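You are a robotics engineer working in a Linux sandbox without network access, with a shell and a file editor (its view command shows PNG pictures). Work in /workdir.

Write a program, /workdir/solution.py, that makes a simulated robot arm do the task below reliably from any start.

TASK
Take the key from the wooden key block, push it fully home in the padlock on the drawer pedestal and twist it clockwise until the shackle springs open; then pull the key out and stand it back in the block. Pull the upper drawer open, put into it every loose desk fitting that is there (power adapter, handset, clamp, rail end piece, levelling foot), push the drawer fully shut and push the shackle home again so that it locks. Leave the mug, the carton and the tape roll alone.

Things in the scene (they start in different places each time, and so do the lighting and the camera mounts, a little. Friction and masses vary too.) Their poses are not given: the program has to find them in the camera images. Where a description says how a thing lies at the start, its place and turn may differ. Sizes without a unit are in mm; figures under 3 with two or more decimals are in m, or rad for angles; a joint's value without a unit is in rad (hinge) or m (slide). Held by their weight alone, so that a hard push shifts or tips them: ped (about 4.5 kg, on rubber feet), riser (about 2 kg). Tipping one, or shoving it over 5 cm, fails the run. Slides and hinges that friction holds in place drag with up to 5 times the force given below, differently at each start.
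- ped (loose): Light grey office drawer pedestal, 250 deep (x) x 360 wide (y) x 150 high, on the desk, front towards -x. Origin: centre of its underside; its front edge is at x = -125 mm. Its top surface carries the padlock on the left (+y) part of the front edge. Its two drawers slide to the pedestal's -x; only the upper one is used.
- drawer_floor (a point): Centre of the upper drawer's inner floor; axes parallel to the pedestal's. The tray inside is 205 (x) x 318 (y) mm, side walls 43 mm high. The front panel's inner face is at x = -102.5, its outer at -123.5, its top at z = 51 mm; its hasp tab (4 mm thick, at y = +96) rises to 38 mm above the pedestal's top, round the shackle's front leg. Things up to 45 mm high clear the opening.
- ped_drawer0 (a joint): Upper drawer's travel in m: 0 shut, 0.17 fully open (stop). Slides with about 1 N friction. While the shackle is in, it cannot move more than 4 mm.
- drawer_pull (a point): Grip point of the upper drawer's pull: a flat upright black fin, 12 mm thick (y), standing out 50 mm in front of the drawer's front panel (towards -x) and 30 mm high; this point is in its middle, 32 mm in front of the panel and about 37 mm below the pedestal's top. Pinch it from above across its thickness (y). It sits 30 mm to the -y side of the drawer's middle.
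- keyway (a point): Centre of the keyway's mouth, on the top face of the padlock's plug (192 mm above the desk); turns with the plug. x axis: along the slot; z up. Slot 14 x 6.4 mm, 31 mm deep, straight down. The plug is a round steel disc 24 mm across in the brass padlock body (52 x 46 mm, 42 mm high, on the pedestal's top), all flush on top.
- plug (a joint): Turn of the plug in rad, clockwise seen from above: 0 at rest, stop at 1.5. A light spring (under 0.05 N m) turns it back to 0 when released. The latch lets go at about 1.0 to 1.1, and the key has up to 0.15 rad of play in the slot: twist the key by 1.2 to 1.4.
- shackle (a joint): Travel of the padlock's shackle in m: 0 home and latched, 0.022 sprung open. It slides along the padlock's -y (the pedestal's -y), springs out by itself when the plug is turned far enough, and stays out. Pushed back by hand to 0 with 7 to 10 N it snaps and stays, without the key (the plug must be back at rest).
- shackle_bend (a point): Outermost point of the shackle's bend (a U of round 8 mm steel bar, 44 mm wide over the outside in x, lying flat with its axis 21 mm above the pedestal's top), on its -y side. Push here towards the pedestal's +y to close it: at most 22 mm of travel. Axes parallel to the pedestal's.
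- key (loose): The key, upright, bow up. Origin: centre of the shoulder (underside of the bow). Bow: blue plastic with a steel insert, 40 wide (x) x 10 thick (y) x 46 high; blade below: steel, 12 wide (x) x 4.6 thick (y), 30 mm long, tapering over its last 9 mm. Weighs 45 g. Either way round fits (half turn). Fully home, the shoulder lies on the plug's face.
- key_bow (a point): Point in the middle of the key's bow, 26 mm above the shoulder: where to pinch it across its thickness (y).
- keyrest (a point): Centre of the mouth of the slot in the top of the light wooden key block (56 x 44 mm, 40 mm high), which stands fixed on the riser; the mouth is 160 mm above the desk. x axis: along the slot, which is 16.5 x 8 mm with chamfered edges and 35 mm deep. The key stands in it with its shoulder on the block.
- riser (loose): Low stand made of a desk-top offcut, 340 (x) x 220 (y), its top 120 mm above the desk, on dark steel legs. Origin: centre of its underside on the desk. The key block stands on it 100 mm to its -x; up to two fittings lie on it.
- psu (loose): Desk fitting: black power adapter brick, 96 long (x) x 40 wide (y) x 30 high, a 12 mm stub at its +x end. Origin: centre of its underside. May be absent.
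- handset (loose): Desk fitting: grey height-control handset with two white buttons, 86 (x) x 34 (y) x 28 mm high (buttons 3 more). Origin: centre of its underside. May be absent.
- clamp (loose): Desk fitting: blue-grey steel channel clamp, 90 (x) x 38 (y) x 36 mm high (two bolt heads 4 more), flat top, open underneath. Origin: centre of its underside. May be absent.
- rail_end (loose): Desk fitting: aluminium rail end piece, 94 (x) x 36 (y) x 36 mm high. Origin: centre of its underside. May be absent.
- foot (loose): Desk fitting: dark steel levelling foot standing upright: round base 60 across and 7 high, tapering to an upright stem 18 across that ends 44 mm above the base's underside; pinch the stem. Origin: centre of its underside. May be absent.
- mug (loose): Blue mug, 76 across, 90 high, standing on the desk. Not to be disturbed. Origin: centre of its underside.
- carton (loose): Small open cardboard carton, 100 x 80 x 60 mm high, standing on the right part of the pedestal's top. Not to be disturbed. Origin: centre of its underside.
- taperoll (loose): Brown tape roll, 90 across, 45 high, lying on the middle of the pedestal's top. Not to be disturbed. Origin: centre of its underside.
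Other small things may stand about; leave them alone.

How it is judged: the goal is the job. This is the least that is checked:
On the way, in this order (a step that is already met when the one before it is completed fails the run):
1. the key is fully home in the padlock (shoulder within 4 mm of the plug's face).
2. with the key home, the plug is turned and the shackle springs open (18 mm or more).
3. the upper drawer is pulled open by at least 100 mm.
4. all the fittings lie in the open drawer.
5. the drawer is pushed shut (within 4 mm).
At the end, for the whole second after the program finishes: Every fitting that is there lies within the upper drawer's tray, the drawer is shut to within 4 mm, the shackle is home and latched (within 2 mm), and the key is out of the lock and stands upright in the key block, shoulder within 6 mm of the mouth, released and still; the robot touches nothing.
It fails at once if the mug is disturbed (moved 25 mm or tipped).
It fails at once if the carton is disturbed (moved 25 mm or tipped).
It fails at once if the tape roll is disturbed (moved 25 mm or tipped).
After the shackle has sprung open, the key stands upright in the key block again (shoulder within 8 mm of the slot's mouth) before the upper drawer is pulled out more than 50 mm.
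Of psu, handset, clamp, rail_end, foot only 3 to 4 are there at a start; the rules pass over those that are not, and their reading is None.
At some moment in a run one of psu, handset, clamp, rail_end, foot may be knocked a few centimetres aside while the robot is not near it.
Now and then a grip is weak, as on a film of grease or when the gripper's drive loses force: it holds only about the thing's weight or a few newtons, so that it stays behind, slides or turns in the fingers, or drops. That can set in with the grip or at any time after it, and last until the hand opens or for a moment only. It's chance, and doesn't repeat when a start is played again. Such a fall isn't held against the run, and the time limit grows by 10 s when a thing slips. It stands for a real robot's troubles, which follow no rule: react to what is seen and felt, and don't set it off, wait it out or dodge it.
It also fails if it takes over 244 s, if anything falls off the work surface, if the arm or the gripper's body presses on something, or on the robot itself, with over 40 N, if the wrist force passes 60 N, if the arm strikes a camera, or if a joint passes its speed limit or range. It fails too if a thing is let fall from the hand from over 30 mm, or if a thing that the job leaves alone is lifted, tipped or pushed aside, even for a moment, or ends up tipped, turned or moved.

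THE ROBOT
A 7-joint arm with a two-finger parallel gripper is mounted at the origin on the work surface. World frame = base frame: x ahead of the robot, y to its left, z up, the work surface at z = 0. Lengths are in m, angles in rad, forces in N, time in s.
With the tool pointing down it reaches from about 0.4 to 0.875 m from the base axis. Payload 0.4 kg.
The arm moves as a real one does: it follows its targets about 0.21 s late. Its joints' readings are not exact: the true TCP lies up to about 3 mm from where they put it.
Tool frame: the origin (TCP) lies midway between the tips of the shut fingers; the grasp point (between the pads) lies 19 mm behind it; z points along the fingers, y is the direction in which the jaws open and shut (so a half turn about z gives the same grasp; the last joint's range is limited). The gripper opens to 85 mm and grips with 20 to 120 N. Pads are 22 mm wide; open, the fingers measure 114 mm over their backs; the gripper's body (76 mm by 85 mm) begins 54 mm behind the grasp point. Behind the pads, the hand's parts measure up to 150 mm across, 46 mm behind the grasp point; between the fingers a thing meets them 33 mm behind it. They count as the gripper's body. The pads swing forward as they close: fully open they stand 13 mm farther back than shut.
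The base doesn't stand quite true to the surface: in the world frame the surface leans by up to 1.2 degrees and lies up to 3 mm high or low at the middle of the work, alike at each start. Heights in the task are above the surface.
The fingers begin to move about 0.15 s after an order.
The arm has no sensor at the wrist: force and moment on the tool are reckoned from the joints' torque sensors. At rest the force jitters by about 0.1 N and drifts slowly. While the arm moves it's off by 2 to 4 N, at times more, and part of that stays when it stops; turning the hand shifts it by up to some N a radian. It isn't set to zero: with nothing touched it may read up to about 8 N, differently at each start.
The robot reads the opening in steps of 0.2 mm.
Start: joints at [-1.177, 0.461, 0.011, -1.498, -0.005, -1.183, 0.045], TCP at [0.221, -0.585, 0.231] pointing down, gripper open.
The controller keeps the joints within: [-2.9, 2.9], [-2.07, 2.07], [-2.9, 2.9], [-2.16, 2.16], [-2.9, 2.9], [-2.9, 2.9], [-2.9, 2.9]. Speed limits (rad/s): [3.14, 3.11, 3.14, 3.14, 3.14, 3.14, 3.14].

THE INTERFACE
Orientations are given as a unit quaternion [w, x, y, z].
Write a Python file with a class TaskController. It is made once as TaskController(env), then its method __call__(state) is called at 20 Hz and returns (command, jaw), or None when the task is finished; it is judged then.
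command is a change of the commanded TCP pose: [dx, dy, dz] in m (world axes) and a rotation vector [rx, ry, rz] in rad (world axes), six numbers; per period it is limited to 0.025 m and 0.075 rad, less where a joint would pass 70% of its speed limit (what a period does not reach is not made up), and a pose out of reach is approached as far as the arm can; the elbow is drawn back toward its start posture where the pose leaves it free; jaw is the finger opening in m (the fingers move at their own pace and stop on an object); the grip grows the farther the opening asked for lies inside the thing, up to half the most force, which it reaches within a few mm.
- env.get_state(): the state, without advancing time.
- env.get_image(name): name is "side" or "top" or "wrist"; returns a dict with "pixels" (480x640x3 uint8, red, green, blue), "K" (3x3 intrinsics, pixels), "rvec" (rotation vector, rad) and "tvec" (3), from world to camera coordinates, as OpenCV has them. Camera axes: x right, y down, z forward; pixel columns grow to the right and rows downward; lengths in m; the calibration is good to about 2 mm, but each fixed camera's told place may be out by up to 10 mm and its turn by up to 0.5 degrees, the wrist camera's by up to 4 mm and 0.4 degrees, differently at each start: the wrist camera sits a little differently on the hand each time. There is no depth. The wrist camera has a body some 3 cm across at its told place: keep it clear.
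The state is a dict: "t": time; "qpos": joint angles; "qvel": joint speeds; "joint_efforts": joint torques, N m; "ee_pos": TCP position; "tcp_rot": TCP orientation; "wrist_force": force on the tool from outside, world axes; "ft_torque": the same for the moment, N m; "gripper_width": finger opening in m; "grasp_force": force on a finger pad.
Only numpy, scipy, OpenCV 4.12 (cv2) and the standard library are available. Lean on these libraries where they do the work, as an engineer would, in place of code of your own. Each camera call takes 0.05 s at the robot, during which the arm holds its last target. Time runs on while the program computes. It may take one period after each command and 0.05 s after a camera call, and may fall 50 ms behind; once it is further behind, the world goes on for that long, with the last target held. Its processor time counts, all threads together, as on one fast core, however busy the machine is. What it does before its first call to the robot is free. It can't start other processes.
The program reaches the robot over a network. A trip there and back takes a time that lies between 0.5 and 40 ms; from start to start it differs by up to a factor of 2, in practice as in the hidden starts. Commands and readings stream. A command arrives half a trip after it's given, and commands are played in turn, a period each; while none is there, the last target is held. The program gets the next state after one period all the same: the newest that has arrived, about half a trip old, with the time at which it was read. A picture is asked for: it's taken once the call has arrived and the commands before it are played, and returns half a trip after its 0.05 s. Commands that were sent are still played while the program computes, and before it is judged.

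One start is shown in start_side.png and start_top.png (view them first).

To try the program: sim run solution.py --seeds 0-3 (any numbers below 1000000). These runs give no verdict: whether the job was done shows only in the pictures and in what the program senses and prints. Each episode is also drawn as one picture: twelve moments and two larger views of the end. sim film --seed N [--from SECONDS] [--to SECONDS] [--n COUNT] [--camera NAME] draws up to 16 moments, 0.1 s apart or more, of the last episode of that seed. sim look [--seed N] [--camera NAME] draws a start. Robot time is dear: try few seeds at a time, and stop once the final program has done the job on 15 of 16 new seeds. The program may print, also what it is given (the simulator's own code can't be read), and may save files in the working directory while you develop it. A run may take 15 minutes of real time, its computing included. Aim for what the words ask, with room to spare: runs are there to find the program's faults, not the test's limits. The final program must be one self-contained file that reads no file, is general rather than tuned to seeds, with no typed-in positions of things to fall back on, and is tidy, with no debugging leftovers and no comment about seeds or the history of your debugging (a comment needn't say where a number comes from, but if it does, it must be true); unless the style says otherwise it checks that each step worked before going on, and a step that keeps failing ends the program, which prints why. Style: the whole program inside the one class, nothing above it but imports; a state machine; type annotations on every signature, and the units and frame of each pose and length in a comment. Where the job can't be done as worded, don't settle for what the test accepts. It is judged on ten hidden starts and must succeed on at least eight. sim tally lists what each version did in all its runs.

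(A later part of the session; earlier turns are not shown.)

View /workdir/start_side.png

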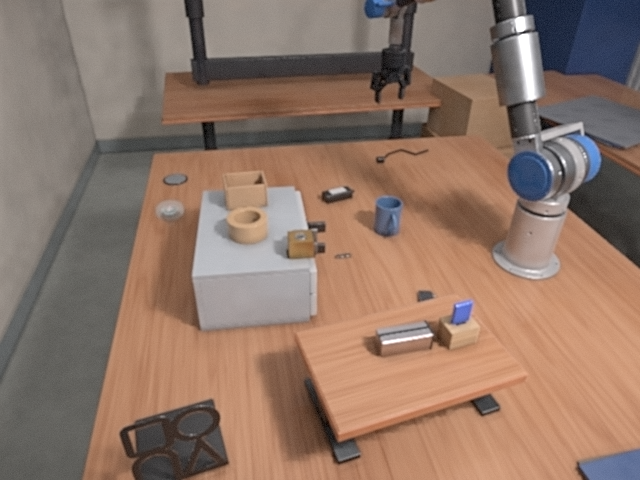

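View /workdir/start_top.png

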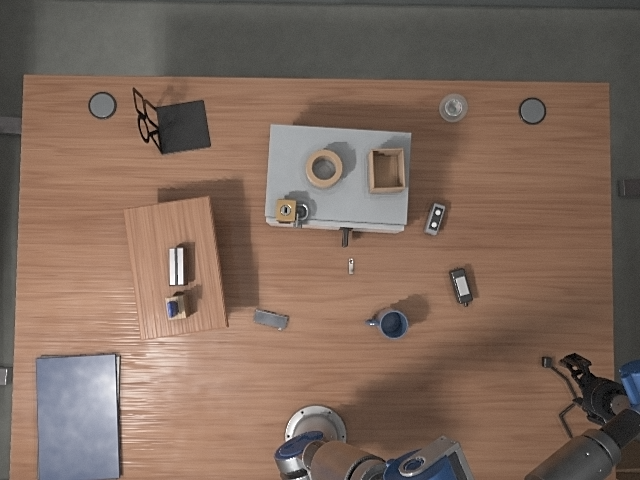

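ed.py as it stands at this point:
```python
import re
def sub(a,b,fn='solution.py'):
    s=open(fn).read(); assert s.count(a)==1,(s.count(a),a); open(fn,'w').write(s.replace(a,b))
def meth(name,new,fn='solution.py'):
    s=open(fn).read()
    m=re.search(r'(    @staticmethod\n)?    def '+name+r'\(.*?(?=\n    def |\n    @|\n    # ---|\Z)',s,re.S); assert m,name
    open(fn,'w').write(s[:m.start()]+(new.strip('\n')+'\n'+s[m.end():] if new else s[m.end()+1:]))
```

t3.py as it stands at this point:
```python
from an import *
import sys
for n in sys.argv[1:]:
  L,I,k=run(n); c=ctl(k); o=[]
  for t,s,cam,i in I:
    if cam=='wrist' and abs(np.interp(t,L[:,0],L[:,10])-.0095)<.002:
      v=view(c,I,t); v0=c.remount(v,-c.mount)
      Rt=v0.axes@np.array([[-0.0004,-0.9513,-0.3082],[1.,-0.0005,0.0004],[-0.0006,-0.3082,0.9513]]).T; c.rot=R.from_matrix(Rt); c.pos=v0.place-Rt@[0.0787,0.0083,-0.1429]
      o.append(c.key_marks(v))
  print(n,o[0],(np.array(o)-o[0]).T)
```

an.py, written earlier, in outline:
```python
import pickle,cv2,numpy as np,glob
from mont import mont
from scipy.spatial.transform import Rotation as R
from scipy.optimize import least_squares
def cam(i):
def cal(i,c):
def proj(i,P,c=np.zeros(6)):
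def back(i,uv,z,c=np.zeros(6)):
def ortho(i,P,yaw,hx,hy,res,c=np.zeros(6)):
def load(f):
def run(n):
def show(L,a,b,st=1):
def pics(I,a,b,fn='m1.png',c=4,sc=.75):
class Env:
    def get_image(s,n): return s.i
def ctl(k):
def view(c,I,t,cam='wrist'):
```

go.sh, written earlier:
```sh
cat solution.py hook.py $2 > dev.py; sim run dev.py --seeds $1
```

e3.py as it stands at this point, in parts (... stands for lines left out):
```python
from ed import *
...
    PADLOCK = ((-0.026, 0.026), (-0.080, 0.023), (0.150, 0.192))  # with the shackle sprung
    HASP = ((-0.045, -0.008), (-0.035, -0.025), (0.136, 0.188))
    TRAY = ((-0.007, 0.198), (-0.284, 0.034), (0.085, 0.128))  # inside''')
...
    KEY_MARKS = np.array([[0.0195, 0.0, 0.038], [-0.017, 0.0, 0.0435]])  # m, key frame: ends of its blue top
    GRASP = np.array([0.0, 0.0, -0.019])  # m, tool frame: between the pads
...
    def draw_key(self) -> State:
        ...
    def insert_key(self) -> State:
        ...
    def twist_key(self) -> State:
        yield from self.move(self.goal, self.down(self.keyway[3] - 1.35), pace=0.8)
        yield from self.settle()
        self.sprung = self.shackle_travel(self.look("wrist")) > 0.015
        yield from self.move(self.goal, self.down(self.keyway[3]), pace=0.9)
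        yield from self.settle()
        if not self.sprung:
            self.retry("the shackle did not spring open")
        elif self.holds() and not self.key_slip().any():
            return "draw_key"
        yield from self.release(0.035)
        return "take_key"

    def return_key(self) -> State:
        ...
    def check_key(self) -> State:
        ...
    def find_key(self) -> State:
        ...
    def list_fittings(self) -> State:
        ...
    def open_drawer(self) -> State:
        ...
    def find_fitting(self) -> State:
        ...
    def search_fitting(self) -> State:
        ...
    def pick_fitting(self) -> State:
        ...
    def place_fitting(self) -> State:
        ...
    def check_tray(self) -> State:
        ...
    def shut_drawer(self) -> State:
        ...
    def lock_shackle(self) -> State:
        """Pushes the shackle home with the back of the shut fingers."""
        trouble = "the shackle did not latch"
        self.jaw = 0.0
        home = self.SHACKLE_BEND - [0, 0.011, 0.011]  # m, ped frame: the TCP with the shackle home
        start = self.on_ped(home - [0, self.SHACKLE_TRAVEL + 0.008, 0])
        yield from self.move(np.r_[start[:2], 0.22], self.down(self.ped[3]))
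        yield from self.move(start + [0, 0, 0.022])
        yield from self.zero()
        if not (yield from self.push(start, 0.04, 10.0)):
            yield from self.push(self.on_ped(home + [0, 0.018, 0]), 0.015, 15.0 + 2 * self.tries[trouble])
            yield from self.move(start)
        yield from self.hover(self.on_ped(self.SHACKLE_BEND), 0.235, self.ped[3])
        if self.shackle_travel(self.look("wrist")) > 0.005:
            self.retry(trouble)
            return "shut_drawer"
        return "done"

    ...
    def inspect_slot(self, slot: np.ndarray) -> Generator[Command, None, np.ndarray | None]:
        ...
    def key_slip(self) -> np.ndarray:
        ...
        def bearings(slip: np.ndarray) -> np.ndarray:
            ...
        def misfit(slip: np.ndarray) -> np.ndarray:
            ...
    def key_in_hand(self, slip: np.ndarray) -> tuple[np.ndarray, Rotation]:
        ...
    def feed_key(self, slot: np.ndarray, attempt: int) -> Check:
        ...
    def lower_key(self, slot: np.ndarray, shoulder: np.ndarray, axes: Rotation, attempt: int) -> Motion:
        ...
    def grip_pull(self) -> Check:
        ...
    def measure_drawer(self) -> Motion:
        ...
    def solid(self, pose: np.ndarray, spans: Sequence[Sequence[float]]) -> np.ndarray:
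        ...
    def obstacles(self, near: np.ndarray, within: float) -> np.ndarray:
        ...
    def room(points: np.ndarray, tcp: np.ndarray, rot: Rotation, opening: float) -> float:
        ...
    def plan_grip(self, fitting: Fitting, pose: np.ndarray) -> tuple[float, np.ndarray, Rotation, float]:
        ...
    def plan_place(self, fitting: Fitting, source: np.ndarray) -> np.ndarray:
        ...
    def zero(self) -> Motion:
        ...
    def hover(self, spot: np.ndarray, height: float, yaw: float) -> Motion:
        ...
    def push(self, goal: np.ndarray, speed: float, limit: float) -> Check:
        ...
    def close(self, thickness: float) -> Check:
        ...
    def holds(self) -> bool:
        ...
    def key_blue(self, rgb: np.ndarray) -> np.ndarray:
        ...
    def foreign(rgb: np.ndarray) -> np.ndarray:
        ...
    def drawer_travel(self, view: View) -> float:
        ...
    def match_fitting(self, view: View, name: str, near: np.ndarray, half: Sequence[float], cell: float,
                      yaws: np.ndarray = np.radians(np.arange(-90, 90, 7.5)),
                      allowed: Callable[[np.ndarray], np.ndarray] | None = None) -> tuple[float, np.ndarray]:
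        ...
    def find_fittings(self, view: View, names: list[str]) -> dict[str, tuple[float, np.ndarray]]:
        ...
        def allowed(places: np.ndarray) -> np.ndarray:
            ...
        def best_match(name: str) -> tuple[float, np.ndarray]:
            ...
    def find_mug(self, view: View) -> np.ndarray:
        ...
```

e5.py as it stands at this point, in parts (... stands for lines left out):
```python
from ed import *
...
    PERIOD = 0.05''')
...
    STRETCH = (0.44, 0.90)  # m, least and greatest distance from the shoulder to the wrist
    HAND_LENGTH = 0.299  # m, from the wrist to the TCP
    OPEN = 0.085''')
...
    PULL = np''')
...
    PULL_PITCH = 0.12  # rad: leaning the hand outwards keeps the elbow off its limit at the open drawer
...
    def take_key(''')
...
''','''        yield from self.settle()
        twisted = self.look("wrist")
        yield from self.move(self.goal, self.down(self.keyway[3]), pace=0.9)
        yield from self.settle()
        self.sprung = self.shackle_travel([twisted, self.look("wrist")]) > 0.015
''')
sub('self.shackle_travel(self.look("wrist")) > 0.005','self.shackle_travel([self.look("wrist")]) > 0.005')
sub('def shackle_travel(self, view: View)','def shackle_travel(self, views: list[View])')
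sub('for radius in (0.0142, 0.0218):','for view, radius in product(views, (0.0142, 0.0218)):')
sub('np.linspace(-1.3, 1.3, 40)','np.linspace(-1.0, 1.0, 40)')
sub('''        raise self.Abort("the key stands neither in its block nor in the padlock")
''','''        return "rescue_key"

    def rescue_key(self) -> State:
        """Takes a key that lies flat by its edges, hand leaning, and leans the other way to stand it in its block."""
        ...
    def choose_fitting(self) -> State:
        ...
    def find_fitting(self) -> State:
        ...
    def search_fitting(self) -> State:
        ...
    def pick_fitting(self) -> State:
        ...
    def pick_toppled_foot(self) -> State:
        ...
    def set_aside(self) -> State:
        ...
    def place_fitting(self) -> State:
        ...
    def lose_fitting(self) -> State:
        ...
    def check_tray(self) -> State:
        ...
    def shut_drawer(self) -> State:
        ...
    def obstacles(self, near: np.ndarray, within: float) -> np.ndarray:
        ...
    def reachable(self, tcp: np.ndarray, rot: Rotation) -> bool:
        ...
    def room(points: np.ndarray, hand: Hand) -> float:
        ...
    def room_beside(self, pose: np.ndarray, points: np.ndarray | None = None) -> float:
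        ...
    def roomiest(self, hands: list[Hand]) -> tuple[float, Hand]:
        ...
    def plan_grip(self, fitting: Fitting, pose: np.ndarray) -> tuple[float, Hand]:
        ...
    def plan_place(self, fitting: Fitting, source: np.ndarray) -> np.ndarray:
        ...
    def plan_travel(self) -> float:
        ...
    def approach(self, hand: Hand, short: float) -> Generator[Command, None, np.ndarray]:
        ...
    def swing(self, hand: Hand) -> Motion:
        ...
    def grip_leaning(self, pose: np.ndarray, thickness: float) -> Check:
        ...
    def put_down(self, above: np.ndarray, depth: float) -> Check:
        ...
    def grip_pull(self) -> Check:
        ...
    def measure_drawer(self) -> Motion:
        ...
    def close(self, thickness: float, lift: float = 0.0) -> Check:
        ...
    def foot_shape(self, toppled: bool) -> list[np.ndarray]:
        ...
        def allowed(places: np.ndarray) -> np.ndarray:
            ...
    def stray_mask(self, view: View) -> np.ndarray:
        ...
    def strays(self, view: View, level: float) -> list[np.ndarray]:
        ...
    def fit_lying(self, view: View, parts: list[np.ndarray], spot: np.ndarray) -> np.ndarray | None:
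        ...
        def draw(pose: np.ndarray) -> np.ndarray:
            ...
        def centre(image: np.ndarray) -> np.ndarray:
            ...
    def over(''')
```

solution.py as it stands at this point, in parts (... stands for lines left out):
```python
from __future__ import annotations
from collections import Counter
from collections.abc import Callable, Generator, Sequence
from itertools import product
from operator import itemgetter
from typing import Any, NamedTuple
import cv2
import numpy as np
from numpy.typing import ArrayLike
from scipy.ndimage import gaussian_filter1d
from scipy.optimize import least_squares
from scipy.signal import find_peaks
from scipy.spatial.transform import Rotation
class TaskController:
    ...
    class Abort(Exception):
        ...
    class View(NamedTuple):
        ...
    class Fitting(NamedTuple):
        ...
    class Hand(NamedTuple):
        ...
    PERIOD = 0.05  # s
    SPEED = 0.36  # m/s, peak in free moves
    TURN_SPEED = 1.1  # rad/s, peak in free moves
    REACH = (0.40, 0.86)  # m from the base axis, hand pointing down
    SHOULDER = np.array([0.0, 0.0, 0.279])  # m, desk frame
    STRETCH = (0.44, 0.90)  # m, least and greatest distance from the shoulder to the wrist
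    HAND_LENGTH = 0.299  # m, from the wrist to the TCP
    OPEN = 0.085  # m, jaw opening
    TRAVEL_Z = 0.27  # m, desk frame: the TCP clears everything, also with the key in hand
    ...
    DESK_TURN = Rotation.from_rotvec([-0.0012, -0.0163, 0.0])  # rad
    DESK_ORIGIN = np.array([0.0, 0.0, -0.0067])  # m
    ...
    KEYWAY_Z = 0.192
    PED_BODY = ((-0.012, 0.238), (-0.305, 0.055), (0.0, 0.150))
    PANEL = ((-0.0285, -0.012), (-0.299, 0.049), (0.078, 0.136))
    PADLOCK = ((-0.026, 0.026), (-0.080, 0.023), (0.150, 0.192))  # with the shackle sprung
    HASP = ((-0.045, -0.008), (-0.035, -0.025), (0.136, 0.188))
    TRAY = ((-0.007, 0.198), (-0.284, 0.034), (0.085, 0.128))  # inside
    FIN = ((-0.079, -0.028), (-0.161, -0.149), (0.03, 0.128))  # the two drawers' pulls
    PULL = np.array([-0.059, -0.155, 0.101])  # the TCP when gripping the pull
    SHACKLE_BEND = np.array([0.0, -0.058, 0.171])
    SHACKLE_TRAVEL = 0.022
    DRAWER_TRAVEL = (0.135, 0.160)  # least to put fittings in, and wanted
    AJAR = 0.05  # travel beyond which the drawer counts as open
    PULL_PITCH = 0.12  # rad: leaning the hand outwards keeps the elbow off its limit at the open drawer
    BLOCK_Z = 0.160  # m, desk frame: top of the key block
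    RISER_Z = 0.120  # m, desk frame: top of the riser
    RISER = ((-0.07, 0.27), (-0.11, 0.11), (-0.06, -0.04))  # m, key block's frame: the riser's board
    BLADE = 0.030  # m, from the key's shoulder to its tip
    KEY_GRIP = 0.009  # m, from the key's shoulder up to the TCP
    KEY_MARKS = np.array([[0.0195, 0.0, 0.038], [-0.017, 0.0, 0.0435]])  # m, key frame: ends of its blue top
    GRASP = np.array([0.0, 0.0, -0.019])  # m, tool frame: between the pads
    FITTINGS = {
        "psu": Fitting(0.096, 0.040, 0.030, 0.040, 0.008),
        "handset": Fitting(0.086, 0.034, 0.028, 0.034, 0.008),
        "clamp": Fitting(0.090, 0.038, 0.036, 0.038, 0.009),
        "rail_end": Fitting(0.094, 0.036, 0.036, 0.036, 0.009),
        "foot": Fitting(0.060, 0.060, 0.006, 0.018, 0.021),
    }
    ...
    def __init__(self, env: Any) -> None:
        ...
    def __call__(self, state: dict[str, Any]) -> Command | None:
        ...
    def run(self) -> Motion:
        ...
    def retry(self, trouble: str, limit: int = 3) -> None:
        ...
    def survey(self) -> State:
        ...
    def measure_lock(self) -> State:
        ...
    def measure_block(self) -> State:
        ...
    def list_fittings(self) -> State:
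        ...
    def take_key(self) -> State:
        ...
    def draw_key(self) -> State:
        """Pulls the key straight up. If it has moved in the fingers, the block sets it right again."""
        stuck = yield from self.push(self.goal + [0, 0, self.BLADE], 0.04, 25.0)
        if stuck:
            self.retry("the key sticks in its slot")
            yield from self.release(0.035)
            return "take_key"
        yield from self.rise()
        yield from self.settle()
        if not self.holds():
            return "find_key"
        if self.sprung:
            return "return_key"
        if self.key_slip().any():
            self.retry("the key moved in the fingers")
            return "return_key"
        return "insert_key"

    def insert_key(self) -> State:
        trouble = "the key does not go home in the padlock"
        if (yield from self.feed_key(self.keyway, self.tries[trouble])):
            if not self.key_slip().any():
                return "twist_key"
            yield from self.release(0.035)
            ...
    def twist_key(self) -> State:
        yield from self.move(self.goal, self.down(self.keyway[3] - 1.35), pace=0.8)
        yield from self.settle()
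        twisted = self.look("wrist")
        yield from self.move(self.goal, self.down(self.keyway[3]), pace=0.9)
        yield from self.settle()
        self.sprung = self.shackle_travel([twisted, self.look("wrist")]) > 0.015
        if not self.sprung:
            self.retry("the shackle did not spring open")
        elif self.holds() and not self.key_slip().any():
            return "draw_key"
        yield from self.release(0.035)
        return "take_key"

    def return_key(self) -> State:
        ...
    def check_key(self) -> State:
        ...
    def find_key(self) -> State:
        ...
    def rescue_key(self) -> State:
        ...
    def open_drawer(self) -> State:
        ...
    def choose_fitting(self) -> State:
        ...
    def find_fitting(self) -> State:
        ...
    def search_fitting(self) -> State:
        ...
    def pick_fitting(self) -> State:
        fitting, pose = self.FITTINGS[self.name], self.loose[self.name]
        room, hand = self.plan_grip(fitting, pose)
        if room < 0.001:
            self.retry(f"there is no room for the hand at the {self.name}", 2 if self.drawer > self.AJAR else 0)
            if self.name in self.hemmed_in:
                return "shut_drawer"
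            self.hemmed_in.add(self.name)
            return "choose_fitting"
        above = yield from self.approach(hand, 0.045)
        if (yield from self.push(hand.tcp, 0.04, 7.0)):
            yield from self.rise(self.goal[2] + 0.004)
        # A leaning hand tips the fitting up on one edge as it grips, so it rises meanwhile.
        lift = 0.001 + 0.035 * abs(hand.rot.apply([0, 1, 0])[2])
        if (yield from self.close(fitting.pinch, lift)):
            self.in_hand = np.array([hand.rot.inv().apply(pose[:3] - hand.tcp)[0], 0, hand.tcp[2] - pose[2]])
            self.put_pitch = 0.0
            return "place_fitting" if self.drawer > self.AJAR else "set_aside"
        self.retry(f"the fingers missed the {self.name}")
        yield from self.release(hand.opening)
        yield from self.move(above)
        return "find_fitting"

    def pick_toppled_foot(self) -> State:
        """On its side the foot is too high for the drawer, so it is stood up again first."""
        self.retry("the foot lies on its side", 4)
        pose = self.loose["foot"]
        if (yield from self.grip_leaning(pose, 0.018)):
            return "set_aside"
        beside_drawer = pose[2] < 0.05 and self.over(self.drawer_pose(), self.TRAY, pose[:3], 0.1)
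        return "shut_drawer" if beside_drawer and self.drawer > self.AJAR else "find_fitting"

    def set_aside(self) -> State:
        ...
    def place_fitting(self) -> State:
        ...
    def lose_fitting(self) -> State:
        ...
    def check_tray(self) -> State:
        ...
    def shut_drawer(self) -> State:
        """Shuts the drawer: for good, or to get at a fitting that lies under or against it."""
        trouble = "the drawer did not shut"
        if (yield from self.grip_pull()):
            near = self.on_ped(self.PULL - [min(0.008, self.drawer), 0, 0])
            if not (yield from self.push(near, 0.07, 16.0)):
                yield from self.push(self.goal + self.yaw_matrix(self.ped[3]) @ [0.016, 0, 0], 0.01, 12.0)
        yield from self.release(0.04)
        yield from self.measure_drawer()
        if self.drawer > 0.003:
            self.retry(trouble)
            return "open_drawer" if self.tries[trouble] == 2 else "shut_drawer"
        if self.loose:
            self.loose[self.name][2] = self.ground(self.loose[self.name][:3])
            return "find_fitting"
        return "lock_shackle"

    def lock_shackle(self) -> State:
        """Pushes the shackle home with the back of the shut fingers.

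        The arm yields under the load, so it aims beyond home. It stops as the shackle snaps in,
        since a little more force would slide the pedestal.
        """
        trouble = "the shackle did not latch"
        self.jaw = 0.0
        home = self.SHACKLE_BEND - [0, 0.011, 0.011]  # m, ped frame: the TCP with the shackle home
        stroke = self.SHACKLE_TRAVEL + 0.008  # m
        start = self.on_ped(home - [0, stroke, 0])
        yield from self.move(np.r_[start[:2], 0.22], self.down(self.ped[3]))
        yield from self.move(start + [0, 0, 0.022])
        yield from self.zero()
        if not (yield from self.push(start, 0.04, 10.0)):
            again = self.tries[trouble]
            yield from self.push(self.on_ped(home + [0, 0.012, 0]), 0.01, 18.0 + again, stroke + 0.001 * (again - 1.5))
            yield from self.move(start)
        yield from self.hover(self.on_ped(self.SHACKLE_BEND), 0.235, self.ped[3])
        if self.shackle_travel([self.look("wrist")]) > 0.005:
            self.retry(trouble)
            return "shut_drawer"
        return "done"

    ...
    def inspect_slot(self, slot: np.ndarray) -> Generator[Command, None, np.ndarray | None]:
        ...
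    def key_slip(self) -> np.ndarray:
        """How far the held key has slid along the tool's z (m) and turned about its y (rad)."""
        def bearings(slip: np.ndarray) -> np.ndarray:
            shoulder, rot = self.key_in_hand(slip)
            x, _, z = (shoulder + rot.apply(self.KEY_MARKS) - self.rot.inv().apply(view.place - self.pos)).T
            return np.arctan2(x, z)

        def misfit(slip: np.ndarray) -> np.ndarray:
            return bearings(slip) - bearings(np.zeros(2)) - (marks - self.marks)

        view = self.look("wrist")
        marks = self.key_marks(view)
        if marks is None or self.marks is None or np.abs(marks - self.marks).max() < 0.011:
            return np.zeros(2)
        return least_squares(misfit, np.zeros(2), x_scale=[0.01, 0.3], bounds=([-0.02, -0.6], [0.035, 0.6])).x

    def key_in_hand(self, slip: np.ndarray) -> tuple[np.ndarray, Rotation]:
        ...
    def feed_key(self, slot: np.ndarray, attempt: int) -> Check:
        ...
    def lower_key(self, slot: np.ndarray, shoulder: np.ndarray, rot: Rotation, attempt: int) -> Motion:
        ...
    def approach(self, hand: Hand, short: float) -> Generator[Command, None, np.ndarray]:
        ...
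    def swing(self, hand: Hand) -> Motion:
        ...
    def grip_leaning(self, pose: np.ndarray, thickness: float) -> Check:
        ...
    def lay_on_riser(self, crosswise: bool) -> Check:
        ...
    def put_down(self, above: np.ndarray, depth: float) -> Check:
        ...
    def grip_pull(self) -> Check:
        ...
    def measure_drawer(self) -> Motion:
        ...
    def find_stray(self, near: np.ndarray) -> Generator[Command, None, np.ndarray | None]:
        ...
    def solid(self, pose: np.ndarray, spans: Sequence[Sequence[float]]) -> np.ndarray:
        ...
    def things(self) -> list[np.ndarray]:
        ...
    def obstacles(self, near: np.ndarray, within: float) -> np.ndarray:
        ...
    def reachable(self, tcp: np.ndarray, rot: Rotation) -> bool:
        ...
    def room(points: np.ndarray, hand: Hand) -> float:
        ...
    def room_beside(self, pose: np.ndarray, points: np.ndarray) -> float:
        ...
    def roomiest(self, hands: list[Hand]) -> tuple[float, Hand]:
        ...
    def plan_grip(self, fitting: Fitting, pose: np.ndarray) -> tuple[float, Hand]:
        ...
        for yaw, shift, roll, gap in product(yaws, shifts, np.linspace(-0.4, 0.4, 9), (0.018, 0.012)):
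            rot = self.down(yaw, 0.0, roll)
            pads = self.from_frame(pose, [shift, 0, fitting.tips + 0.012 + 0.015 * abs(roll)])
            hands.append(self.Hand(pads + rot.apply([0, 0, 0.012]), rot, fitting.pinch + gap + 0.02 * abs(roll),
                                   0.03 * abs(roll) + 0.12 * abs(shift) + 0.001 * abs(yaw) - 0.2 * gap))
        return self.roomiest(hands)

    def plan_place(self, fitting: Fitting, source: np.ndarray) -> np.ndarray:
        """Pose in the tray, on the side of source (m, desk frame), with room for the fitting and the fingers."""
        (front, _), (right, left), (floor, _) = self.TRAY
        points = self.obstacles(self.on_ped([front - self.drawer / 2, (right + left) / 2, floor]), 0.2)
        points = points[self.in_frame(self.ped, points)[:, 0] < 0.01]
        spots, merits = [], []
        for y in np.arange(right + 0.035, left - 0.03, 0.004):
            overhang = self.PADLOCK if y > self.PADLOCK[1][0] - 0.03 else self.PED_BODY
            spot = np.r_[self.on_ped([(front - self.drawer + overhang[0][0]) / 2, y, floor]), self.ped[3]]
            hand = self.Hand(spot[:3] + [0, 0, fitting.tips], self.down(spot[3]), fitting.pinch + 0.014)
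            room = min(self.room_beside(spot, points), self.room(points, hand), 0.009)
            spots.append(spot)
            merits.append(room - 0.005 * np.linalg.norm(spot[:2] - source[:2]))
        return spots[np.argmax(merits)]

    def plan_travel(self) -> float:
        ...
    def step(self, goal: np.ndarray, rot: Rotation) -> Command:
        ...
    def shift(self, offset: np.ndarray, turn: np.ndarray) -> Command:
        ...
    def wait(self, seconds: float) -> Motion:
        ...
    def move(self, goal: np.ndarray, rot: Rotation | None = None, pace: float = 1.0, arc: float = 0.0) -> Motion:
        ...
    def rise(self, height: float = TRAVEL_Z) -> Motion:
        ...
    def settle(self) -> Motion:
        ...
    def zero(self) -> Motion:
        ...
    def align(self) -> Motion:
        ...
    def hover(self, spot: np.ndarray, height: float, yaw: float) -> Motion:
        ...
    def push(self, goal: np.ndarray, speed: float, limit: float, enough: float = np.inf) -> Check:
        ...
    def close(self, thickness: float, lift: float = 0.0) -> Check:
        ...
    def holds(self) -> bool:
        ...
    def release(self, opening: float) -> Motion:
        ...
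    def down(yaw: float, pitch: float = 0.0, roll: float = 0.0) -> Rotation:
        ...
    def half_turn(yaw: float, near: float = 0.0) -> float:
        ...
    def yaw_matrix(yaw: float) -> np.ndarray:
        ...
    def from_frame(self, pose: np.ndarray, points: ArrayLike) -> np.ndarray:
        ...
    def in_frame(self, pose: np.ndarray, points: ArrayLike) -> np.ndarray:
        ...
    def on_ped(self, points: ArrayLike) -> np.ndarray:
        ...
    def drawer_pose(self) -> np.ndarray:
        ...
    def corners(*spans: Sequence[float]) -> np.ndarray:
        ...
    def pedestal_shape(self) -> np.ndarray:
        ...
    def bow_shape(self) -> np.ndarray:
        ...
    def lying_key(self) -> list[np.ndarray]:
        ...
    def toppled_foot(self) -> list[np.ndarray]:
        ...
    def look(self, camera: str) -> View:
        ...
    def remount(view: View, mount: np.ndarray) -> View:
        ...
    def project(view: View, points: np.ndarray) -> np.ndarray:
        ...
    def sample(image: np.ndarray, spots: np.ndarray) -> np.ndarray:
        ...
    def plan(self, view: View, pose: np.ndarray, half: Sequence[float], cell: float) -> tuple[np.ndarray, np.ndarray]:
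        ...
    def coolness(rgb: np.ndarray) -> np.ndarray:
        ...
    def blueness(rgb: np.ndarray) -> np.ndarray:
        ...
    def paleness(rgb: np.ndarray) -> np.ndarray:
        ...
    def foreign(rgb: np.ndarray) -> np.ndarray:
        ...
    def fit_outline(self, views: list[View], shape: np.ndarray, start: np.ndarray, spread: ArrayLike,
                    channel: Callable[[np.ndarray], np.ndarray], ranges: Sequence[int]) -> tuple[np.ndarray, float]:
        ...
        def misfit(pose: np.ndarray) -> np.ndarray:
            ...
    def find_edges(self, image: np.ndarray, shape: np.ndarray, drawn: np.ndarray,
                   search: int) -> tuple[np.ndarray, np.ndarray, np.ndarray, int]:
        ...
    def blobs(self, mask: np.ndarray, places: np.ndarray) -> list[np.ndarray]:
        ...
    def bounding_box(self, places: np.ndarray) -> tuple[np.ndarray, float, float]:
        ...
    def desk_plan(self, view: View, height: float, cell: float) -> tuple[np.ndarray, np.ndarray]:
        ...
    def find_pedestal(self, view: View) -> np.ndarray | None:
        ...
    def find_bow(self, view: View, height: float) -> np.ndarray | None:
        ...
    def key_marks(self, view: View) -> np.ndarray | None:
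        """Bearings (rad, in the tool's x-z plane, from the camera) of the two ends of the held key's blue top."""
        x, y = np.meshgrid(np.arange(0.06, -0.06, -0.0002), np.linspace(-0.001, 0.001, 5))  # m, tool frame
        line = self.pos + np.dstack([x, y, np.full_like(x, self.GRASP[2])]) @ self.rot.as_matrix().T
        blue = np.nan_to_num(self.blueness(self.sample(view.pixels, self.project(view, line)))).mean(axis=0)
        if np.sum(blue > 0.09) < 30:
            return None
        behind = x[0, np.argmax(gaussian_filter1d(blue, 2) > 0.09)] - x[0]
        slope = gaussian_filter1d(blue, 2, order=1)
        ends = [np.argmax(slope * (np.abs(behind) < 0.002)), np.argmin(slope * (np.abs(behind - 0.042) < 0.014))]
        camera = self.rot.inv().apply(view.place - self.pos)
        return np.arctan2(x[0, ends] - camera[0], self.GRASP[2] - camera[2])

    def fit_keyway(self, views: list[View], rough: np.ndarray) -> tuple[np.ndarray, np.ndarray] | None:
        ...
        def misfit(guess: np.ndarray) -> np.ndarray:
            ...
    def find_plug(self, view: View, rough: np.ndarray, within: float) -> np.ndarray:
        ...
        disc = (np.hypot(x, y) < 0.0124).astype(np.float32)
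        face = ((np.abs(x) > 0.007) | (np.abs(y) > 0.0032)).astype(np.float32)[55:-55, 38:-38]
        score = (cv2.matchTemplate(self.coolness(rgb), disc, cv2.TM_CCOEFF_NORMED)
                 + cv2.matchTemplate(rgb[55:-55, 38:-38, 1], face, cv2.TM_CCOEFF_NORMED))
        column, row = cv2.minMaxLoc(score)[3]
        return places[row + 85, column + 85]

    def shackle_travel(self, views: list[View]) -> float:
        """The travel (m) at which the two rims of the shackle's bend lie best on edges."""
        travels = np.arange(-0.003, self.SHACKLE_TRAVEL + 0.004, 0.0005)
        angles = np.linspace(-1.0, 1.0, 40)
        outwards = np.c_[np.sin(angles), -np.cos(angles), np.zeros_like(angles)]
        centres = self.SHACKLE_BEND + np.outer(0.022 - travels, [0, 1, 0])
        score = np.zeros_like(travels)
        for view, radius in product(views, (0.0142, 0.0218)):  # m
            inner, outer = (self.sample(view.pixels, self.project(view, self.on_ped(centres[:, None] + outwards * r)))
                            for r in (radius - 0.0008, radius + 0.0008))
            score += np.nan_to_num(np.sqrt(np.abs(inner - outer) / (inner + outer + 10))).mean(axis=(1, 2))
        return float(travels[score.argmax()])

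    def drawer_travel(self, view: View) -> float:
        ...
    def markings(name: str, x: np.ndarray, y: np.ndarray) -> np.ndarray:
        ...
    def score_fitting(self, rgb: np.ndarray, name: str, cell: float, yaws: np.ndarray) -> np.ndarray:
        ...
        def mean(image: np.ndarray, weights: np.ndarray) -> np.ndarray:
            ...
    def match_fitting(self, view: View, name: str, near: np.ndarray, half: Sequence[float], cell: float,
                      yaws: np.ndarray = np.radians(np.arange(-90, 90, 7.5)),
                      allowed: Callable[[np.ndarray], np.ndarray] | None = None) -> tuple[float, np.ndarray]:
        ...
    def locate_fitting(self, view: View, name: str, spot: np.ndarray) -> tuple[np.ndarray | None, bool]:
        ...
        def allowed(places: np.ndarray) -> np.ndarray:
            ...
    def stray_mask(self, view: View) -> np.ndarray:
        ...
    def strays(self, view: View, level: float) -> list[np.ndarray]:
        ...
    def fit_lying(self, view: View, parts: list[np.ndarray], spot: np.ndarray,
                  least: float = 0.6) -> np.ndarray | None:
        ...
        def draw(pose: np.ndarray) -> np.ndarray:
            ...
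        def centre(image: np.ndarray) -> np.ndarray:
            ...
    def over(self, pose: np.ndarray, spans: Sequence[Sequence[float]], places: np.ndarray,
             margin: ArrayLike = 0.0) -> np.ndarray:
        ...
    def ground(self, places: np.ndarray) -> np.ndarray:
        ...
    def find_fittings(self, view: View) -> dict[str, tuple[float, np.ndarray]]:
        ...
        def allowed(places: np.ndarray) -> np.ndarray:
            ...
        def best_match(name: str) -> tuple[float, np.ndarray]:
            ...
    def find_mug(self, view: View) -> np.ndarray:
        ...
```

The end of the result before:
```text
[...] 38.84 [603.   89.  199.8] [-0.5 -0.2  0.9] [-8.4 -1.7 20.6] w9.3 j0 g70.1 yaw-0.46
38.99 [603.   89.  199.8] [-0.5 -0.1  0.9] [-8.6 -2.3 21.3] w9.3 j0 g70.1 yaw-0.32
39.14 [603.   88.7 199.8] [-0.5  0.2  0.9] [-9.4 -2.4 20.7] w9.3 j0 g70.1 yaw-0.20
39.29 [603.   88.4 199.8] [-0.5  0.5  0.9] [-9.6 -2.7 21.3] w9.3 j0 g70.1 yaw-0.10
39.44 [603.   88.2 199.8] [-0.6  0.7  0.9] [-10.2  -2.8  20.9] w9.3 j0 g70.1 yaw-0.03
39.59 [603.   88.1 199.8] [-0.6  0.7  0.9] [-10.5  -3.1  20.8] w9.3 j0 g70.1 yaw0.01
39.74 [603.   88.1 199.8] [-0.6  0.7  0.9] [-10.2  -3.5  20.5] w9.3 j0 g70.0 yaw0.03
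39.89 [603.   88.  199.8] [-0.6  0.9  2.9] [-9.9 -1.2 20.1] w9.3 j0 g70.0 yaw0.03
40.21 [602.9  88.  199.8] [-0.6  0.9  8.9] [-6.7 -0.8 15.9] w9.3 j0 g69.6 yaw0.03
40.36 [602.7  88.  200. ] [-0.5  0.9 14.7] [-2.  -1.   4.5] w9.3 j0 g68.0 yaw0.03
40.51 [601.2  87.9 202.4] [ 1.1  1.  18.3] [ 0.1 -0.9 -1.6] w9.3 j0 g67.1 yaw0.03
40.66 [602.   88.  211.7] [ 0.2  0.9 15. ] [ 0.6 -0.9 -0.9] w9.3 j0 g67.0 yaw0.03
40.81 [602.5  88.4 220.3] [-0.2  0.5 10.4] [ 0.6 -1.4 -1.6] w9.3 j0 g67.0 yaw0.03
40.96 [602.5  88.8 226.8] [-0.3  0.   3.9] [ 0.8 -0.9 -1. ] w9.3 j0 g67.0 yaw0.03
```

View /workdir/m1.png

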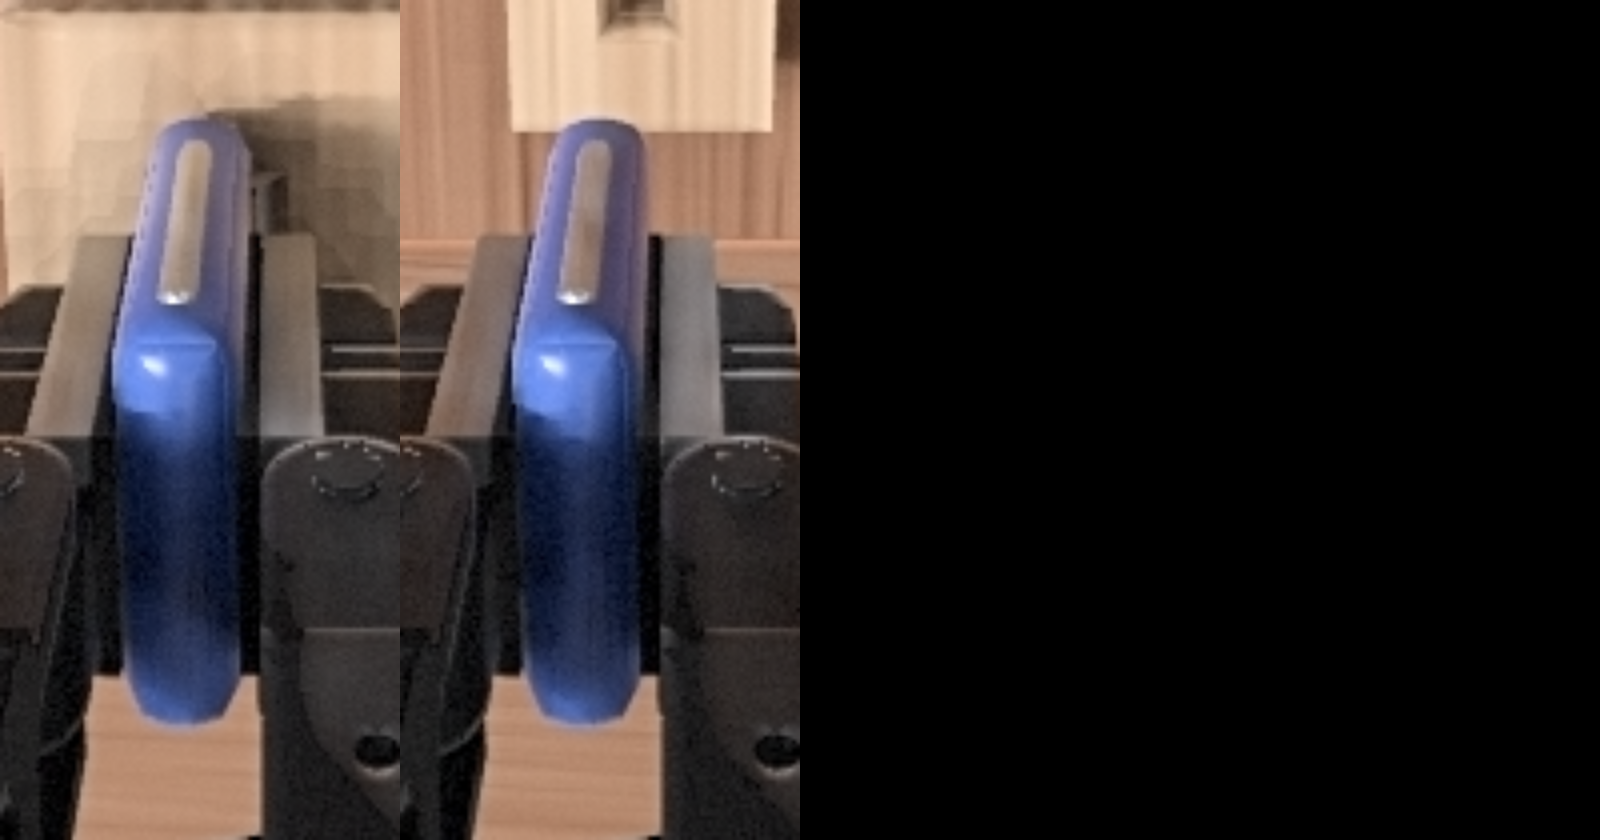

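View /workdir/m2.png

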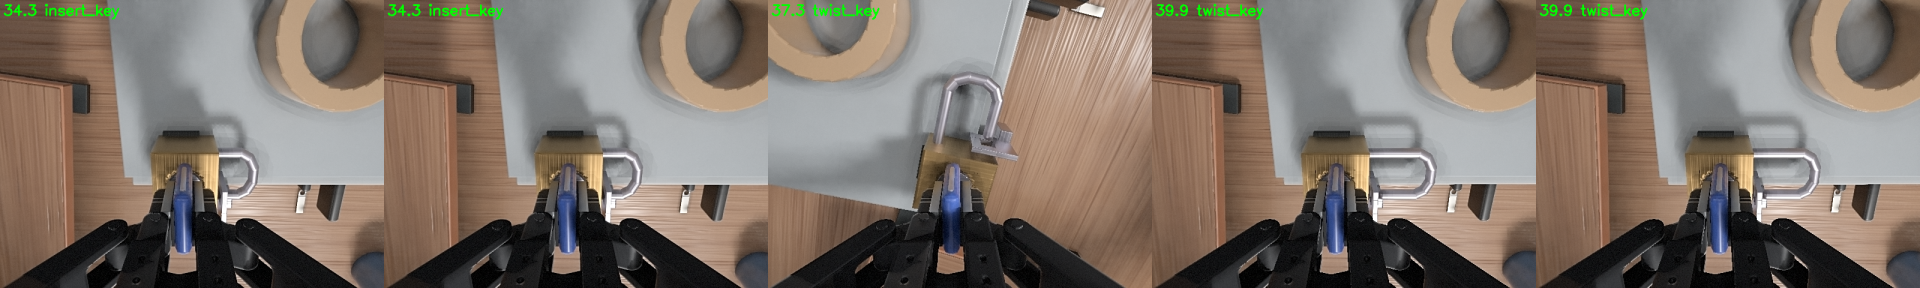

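```bash
cd /workdir; cp solution.py v4.py; cat > e14.py <<'E'
from ed import *
sub('''        if np.sum(blue > 0.09) < 30:
            return None
        behind = x[0, np.argmax(gaussian_filter1d(blue, 2) > 0.09)] - x[0]
''','''        # The top begins where 10 mm of steel insert give way to 30 mm of blue.
        onset = np.correlate(1.0 * (blue > 0.06), np.r_[np.full(50, -1 / 50), np.full(150, 1 / 150)])
        if onset.max() < 0.55:
            return None
        behind = x[0, 50 + onset.argmax()] - x[0]
''')
sub('''        return least_squares(misfit, np.zeros(2), x_scale=[0.01, 0.3], bounds=([-0.02, -0.6], [0.035, 0.6])).x
''','''        fit = least_squares(misfit, np.zeros(2), x_scale=[0.01, 0.3], bounds=([-0.02, -0.6], [0.035, 0.6]))
        return fit.x if np.abs(fit.fun).max() < 0.002 else np.zeros(2)
''')
sub('''        yield from self.move(self.goal, self.down(self.keyway[3] - 1.35), pace=0.8)
''','''        trouble = "the shackle did not spring open"
        twist = min(1.4 + 0.08 * self.tries[trouble], 1.52)  # rad, clockwise
        yield from self.move(self.goal, self.down(self.keyway[3] - twist), pace=0.8)
''')
sub('self.retry("the shackle did not spring open")','self.retry(trouble)')
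sub('self.shackle_travel([twisted, self.look("wrist")]) > 0.015','max(self.shackle_travel(twisted), self.shackle_travel(self.look("wrist"))) > 0.015')
sub('self.shackle_travel([self.look("wrist")])','self.shackle_travel(self.look("wrist"))')
sub('def shackle_travel(self, views: list[View])','def shackle_travel(self, view: View)')
sub('for view, radius in product(views, (0.0142, 0.0218)):','for radius in (0.0142, 0.0218):')
sub('''{self.name}", 2 if self.drawer > self.AJAR else 0)
            if self.name in self.hemmed_in:''','''{self.name}", 5)
            if self.drawer < self.AJAR:
                return "push_clear"
            if self.name in self.hemmed_in:''')
sub('''    def pick_toppled_foot(''','''    def push_clear(self) -> State:
        """With the shut fingers at one end, pushes a fitting that lies against something out into the open."""
        pose = self.loose[self.name]
        hand, along, distance = self.plan_push(self.FITTINGS[self.name], pose)
        yield from self.approach(hand, 0.045)
        if not (yield from self.push(hand.tcp, 0.04, 7.0)):
            yield from self.push(hand.tcp + along * (distance + 0.04), 0.04, 10.0)
            yield from self.settle()
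            pose[:3] += along * max(0.0, (self.pos - hand.tcp) @ along - 0.02)
            yield from self.move(self.goal - along * 0.015)
        return "find_fitting"

    def pick_toppled_foot(''')
sub('''    def plan_place(''','''    def plan_push(self, fitting: Fitting, pose: np.ndarray) -> tuple[Hand, np.ndarray, float]:
        """The shortest push that frees a fitting at a pose: hand pose, direction (desk frame) and length (m)."""
        points = self.obstacles(pose[:3], 0.3)
        own = self.half_turn(pose[3], self.ped[3])
        yaws = [own, self.ped[3]] if abs(own - self.ped[3]) < 0.5 else [own]
        for distance, sign, yaw in product(np.arange(0.03, 0.2, 0.02), (-1, 1), yaws):
            along = sign * self.yaw_matrix(yaw)[:, 0]
            middle, end = (pose + np.r_[along * length, 0] for length in (distance / 2, distance))
            if (abs(self.ground(end[:3] + along * 0.06) - pose[2]) > 0.01 or not self.reachable(end[:3], self.down(yaw))
                    or self.room_beside(middle, points) < -0.004 or self.plan_grip(fitting, end)[0] < 0.006
                    or self.room_beside(end, self.mug) < 0.04):
                continue
            tcp = self.from_frame(np.r_[pose[:3], own], [-sign * fitting.length / 2, 0, 0.011]) - along * 0.03
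            room, hand = self.roomiest([self.Hand(tcp, self.down(yaw + turn, pitch), 0.0, 0.02 * abs(pitch))
                                        for turn, pitch in product((-np.pi / 2, np.pi / 2), np.linspace(-0.45, 0.45, 7))
                                        if abs(yaw + turn - np.arctan2(pose[1], pose[0])) < 2.2])
            if room > 0.001:
                return hand, along, float(distance)
        raise self.Abort(f"the {self.name} can be neither gripped nor pushed clear")

    def plan_place(''')
E
python3 e14.py; python3 t3.py 24875 62425 14561 72067 23073 83797 29467 34347; python3 -c "
from an import *
for n in (62425,14561,72067,23073,83797,29467):
  L,I,k=run(n); c=ctl(k); print([(s[:3],round(c.shackle_travel(view(c,I,t)),4)) for t,s,cam,i in I if s in('insert_key','twist_key','lock_shackle')])
"; sh go.sh 209-210 | tee o.txt; sim tally | tail -2; python3 -c "
from an import *
L,I,k=run(62425); pics(I,100,250,c=5,sc=.6)"
```

View /workdir/m1.png

```text
24875 [-0.5034 -0.7416] [[ 0.     -0.0013]
 [ 0.     -0.    ]]
62425 [-0.5094 -0.7437] [[ 0.      0.     -0.     -0.0013 -0.0013 -0.0013 -0.0013 -0.0013]
 [ 0.      0.     -0.0018 -0.0018 -0.0018 -0.     -0.0027 -0.0027]]
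14561 [-0.5095 -0.7457] [[ 0.      0.0013 -0.      0.0013  0.0013 -0.      0.0025  0.0025]
 [ 0.      0.     -0.0018 -0.0009 -0.0009 -0.0035 -0.0009 -0.0009]]
72067 [-0.5143 -0.7497] [[ 0.      0.0013  0.      0.      0.      0.      0.      0.      0.0013  0.    ]
 [ 0.     -0.      0.0044  0.0027  0.0027  0.0018  0.0018  0.0018  0.      0.    ]]
23073 [-0.5054 -0.7454] [[ 0.     -0.0013 -0.0013 -0.0013 -0.0013 -0.0013 -0.0013 -0.0013 -0.0013  0.    ]
 [ 0.      0.      0.0009  0.0009  0.0009  0.      0.0009  0.0009  0.      0.    ]]
83797 [-0.4857 -0.721 ] [[ 0.     -0.0013  0.0013  0.0013  0.0013  0.0013  0.0013  0.0013 -0.0013 -0.    ]
 [ 0.      0.      0.0009  0.0009  0.0009 -0.0018  0.0009  0.0009  0.     -0.0009]]
29467 [-0.4719 -0.7132] [[ 0.      0.     -0.0076 -0.0215 -0.0215 -0.0013 -0.0013 -0.0026 -0.0013 -0.0013]
 [ 0.     -0.0009 -0.     -0.0261 -0.0261 -0.0028 -0.0037 -0.0028 -0.0028 -0.0018]]
34347 [-0.5154 -0.7514] [[ 0.      0.    ]
 [ 0.     -0.0009]]
[('ins', -0.0015), ('ins', 0.002), ('ins', 0.002), ('twi', 0.02), ('twi', 0.023), ('twi', 0.023)]
[('ins', 0.001), ('ins', 0.0005), ('ins', 0.0005), ('twi', 0.021), ('twi', 0.0215), ('twi', 0.0215), ('loc', 0.0)]
[('ins', 0.0025), ('ins', 0.002), ('ins', 0.002), ('twi', 0.022), ('twi', 0.023), ('twi', 0.023), ('loc', -0.0025)]
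[('ins', 0.0), ('ins', 0.002), ('ins', 0.002), ('twi', 0.021), ('twi', 0.023), ('twi', 0.023), ('loc', 0.0)]
[('ins', 0.0), ('ins', 0.002), ('ins', 0.002), ('twi', 0.0205), ('twi', 0.023), ('twi', 0.023), ('loc', 0.0)]
[('ins', 0.001), ('ins', 0.001), ('ins', 0.001), ('twi', 0.0215), ('twi', 0.0215), ('loc', 0.0005)]
seed 209: ran (141.57 s, 5.46 s of it while the program computed)
  peaks (forces smoothed over 0.04 s; joint_speed as a share of its limit): {'wrist_N': 25.42, 'joint_speed': 0.34}
  printed:
    [0.0 measure_lock] d/r_24875.pkl
    [13.0 measure_block] [15.5 list_fittings] [20.2 take_key] [26.7 draw_key] [28.8 insert_key] [37.4 twist_key] [43.1 draw_key] [45.0 return_key] [54.4 check_key] [56.0 open_drawer] [66.3 find_fitting] [68.6 pick_fitting] [72.5 place_fitting] [79.1 choose_fitting] [79.8 find_fitting] [81.8 pick_fitting] [85.8 place_fitting] [92.4 choose_fitting] [93.2 find_fitting] [95.4 pick_fitting] [99.7 place_fitting] [105.8 choose_fitting] [106.6 find_fitting] [109.0 pick_fitting] [113.4 place_fitting] [120.4 choose_fitting] [121.1 check_tray] [122.6 shut_drawer] [132.5 lock_shackle] Done: fittings stowed, drawer shut and locked, key in its block.
    [140.2 end] 
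seed 210: ran (193.86 s, 5.81 s of it while the program computed)
  peaks (forces smoothed over 0.04 s; joint_speed as a share of its limit): {'wrist_N': 26.5, 'joint_speed': 0.35}
  printed:
    [0.0 measure_lock] d/r_62425.pkl
    [12.6 measure_block] [15.1 list_fittings] [19.0 take_key] [23.9 draw_key] [25.9 insert_key] [34.8 twist_key] [40.5 draw_key] [42.5 return_key] [52.1 check_key] [53.8 open_drawer] [64.5 find_fitting] Trying again: there is no room for the hand at the clamp.
    [68.0 pick_fitting] [72.2 place_fitting] [78.3 choose_fitting] [79.0 find_fitting] [81.9 pick_fitting] [85.8 place_fitting] [92.4 choose_fitting] [93.1 find_fitting] [95.2 pick_fitting] [99.3 place_fitting] [106.3 choose_fitting] [107.1 find_fitting] Trying again: there is no room for the hand at the clamp.
    [108.7 shut_drawer] [118.8 find_fitting] Trying again: there is no room for the hand at the clamp.
    [120.3 push_clear] [130.1 find_fitting] [134.2 pick_fitting] [138.7 set_aside] [148.9 open_drawer] [159.2 find_fitting] [161.8 pick_fitting] [165.9 place_fitting] [172.9 choose_fitting] [173.7 check_tray] [174.9 shut_drawer] [184.8 lock_shackle] Done: fittings stowed, drawer shut and locked, key in its block.
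    [192.5 end] 
seed 209 drawn, picture: /workdir/pics/film_62_209.png
seed 210 drawn, picture: /workdir/pics/film_62_210.png
2 run
version 15, dev.py: 2 runs, on seeds 209-210; peak wrist force 26 N, highest fall 0 mm, largest shift of a thing to be left alone 0 mm
The program as it stands hasn't run.
```

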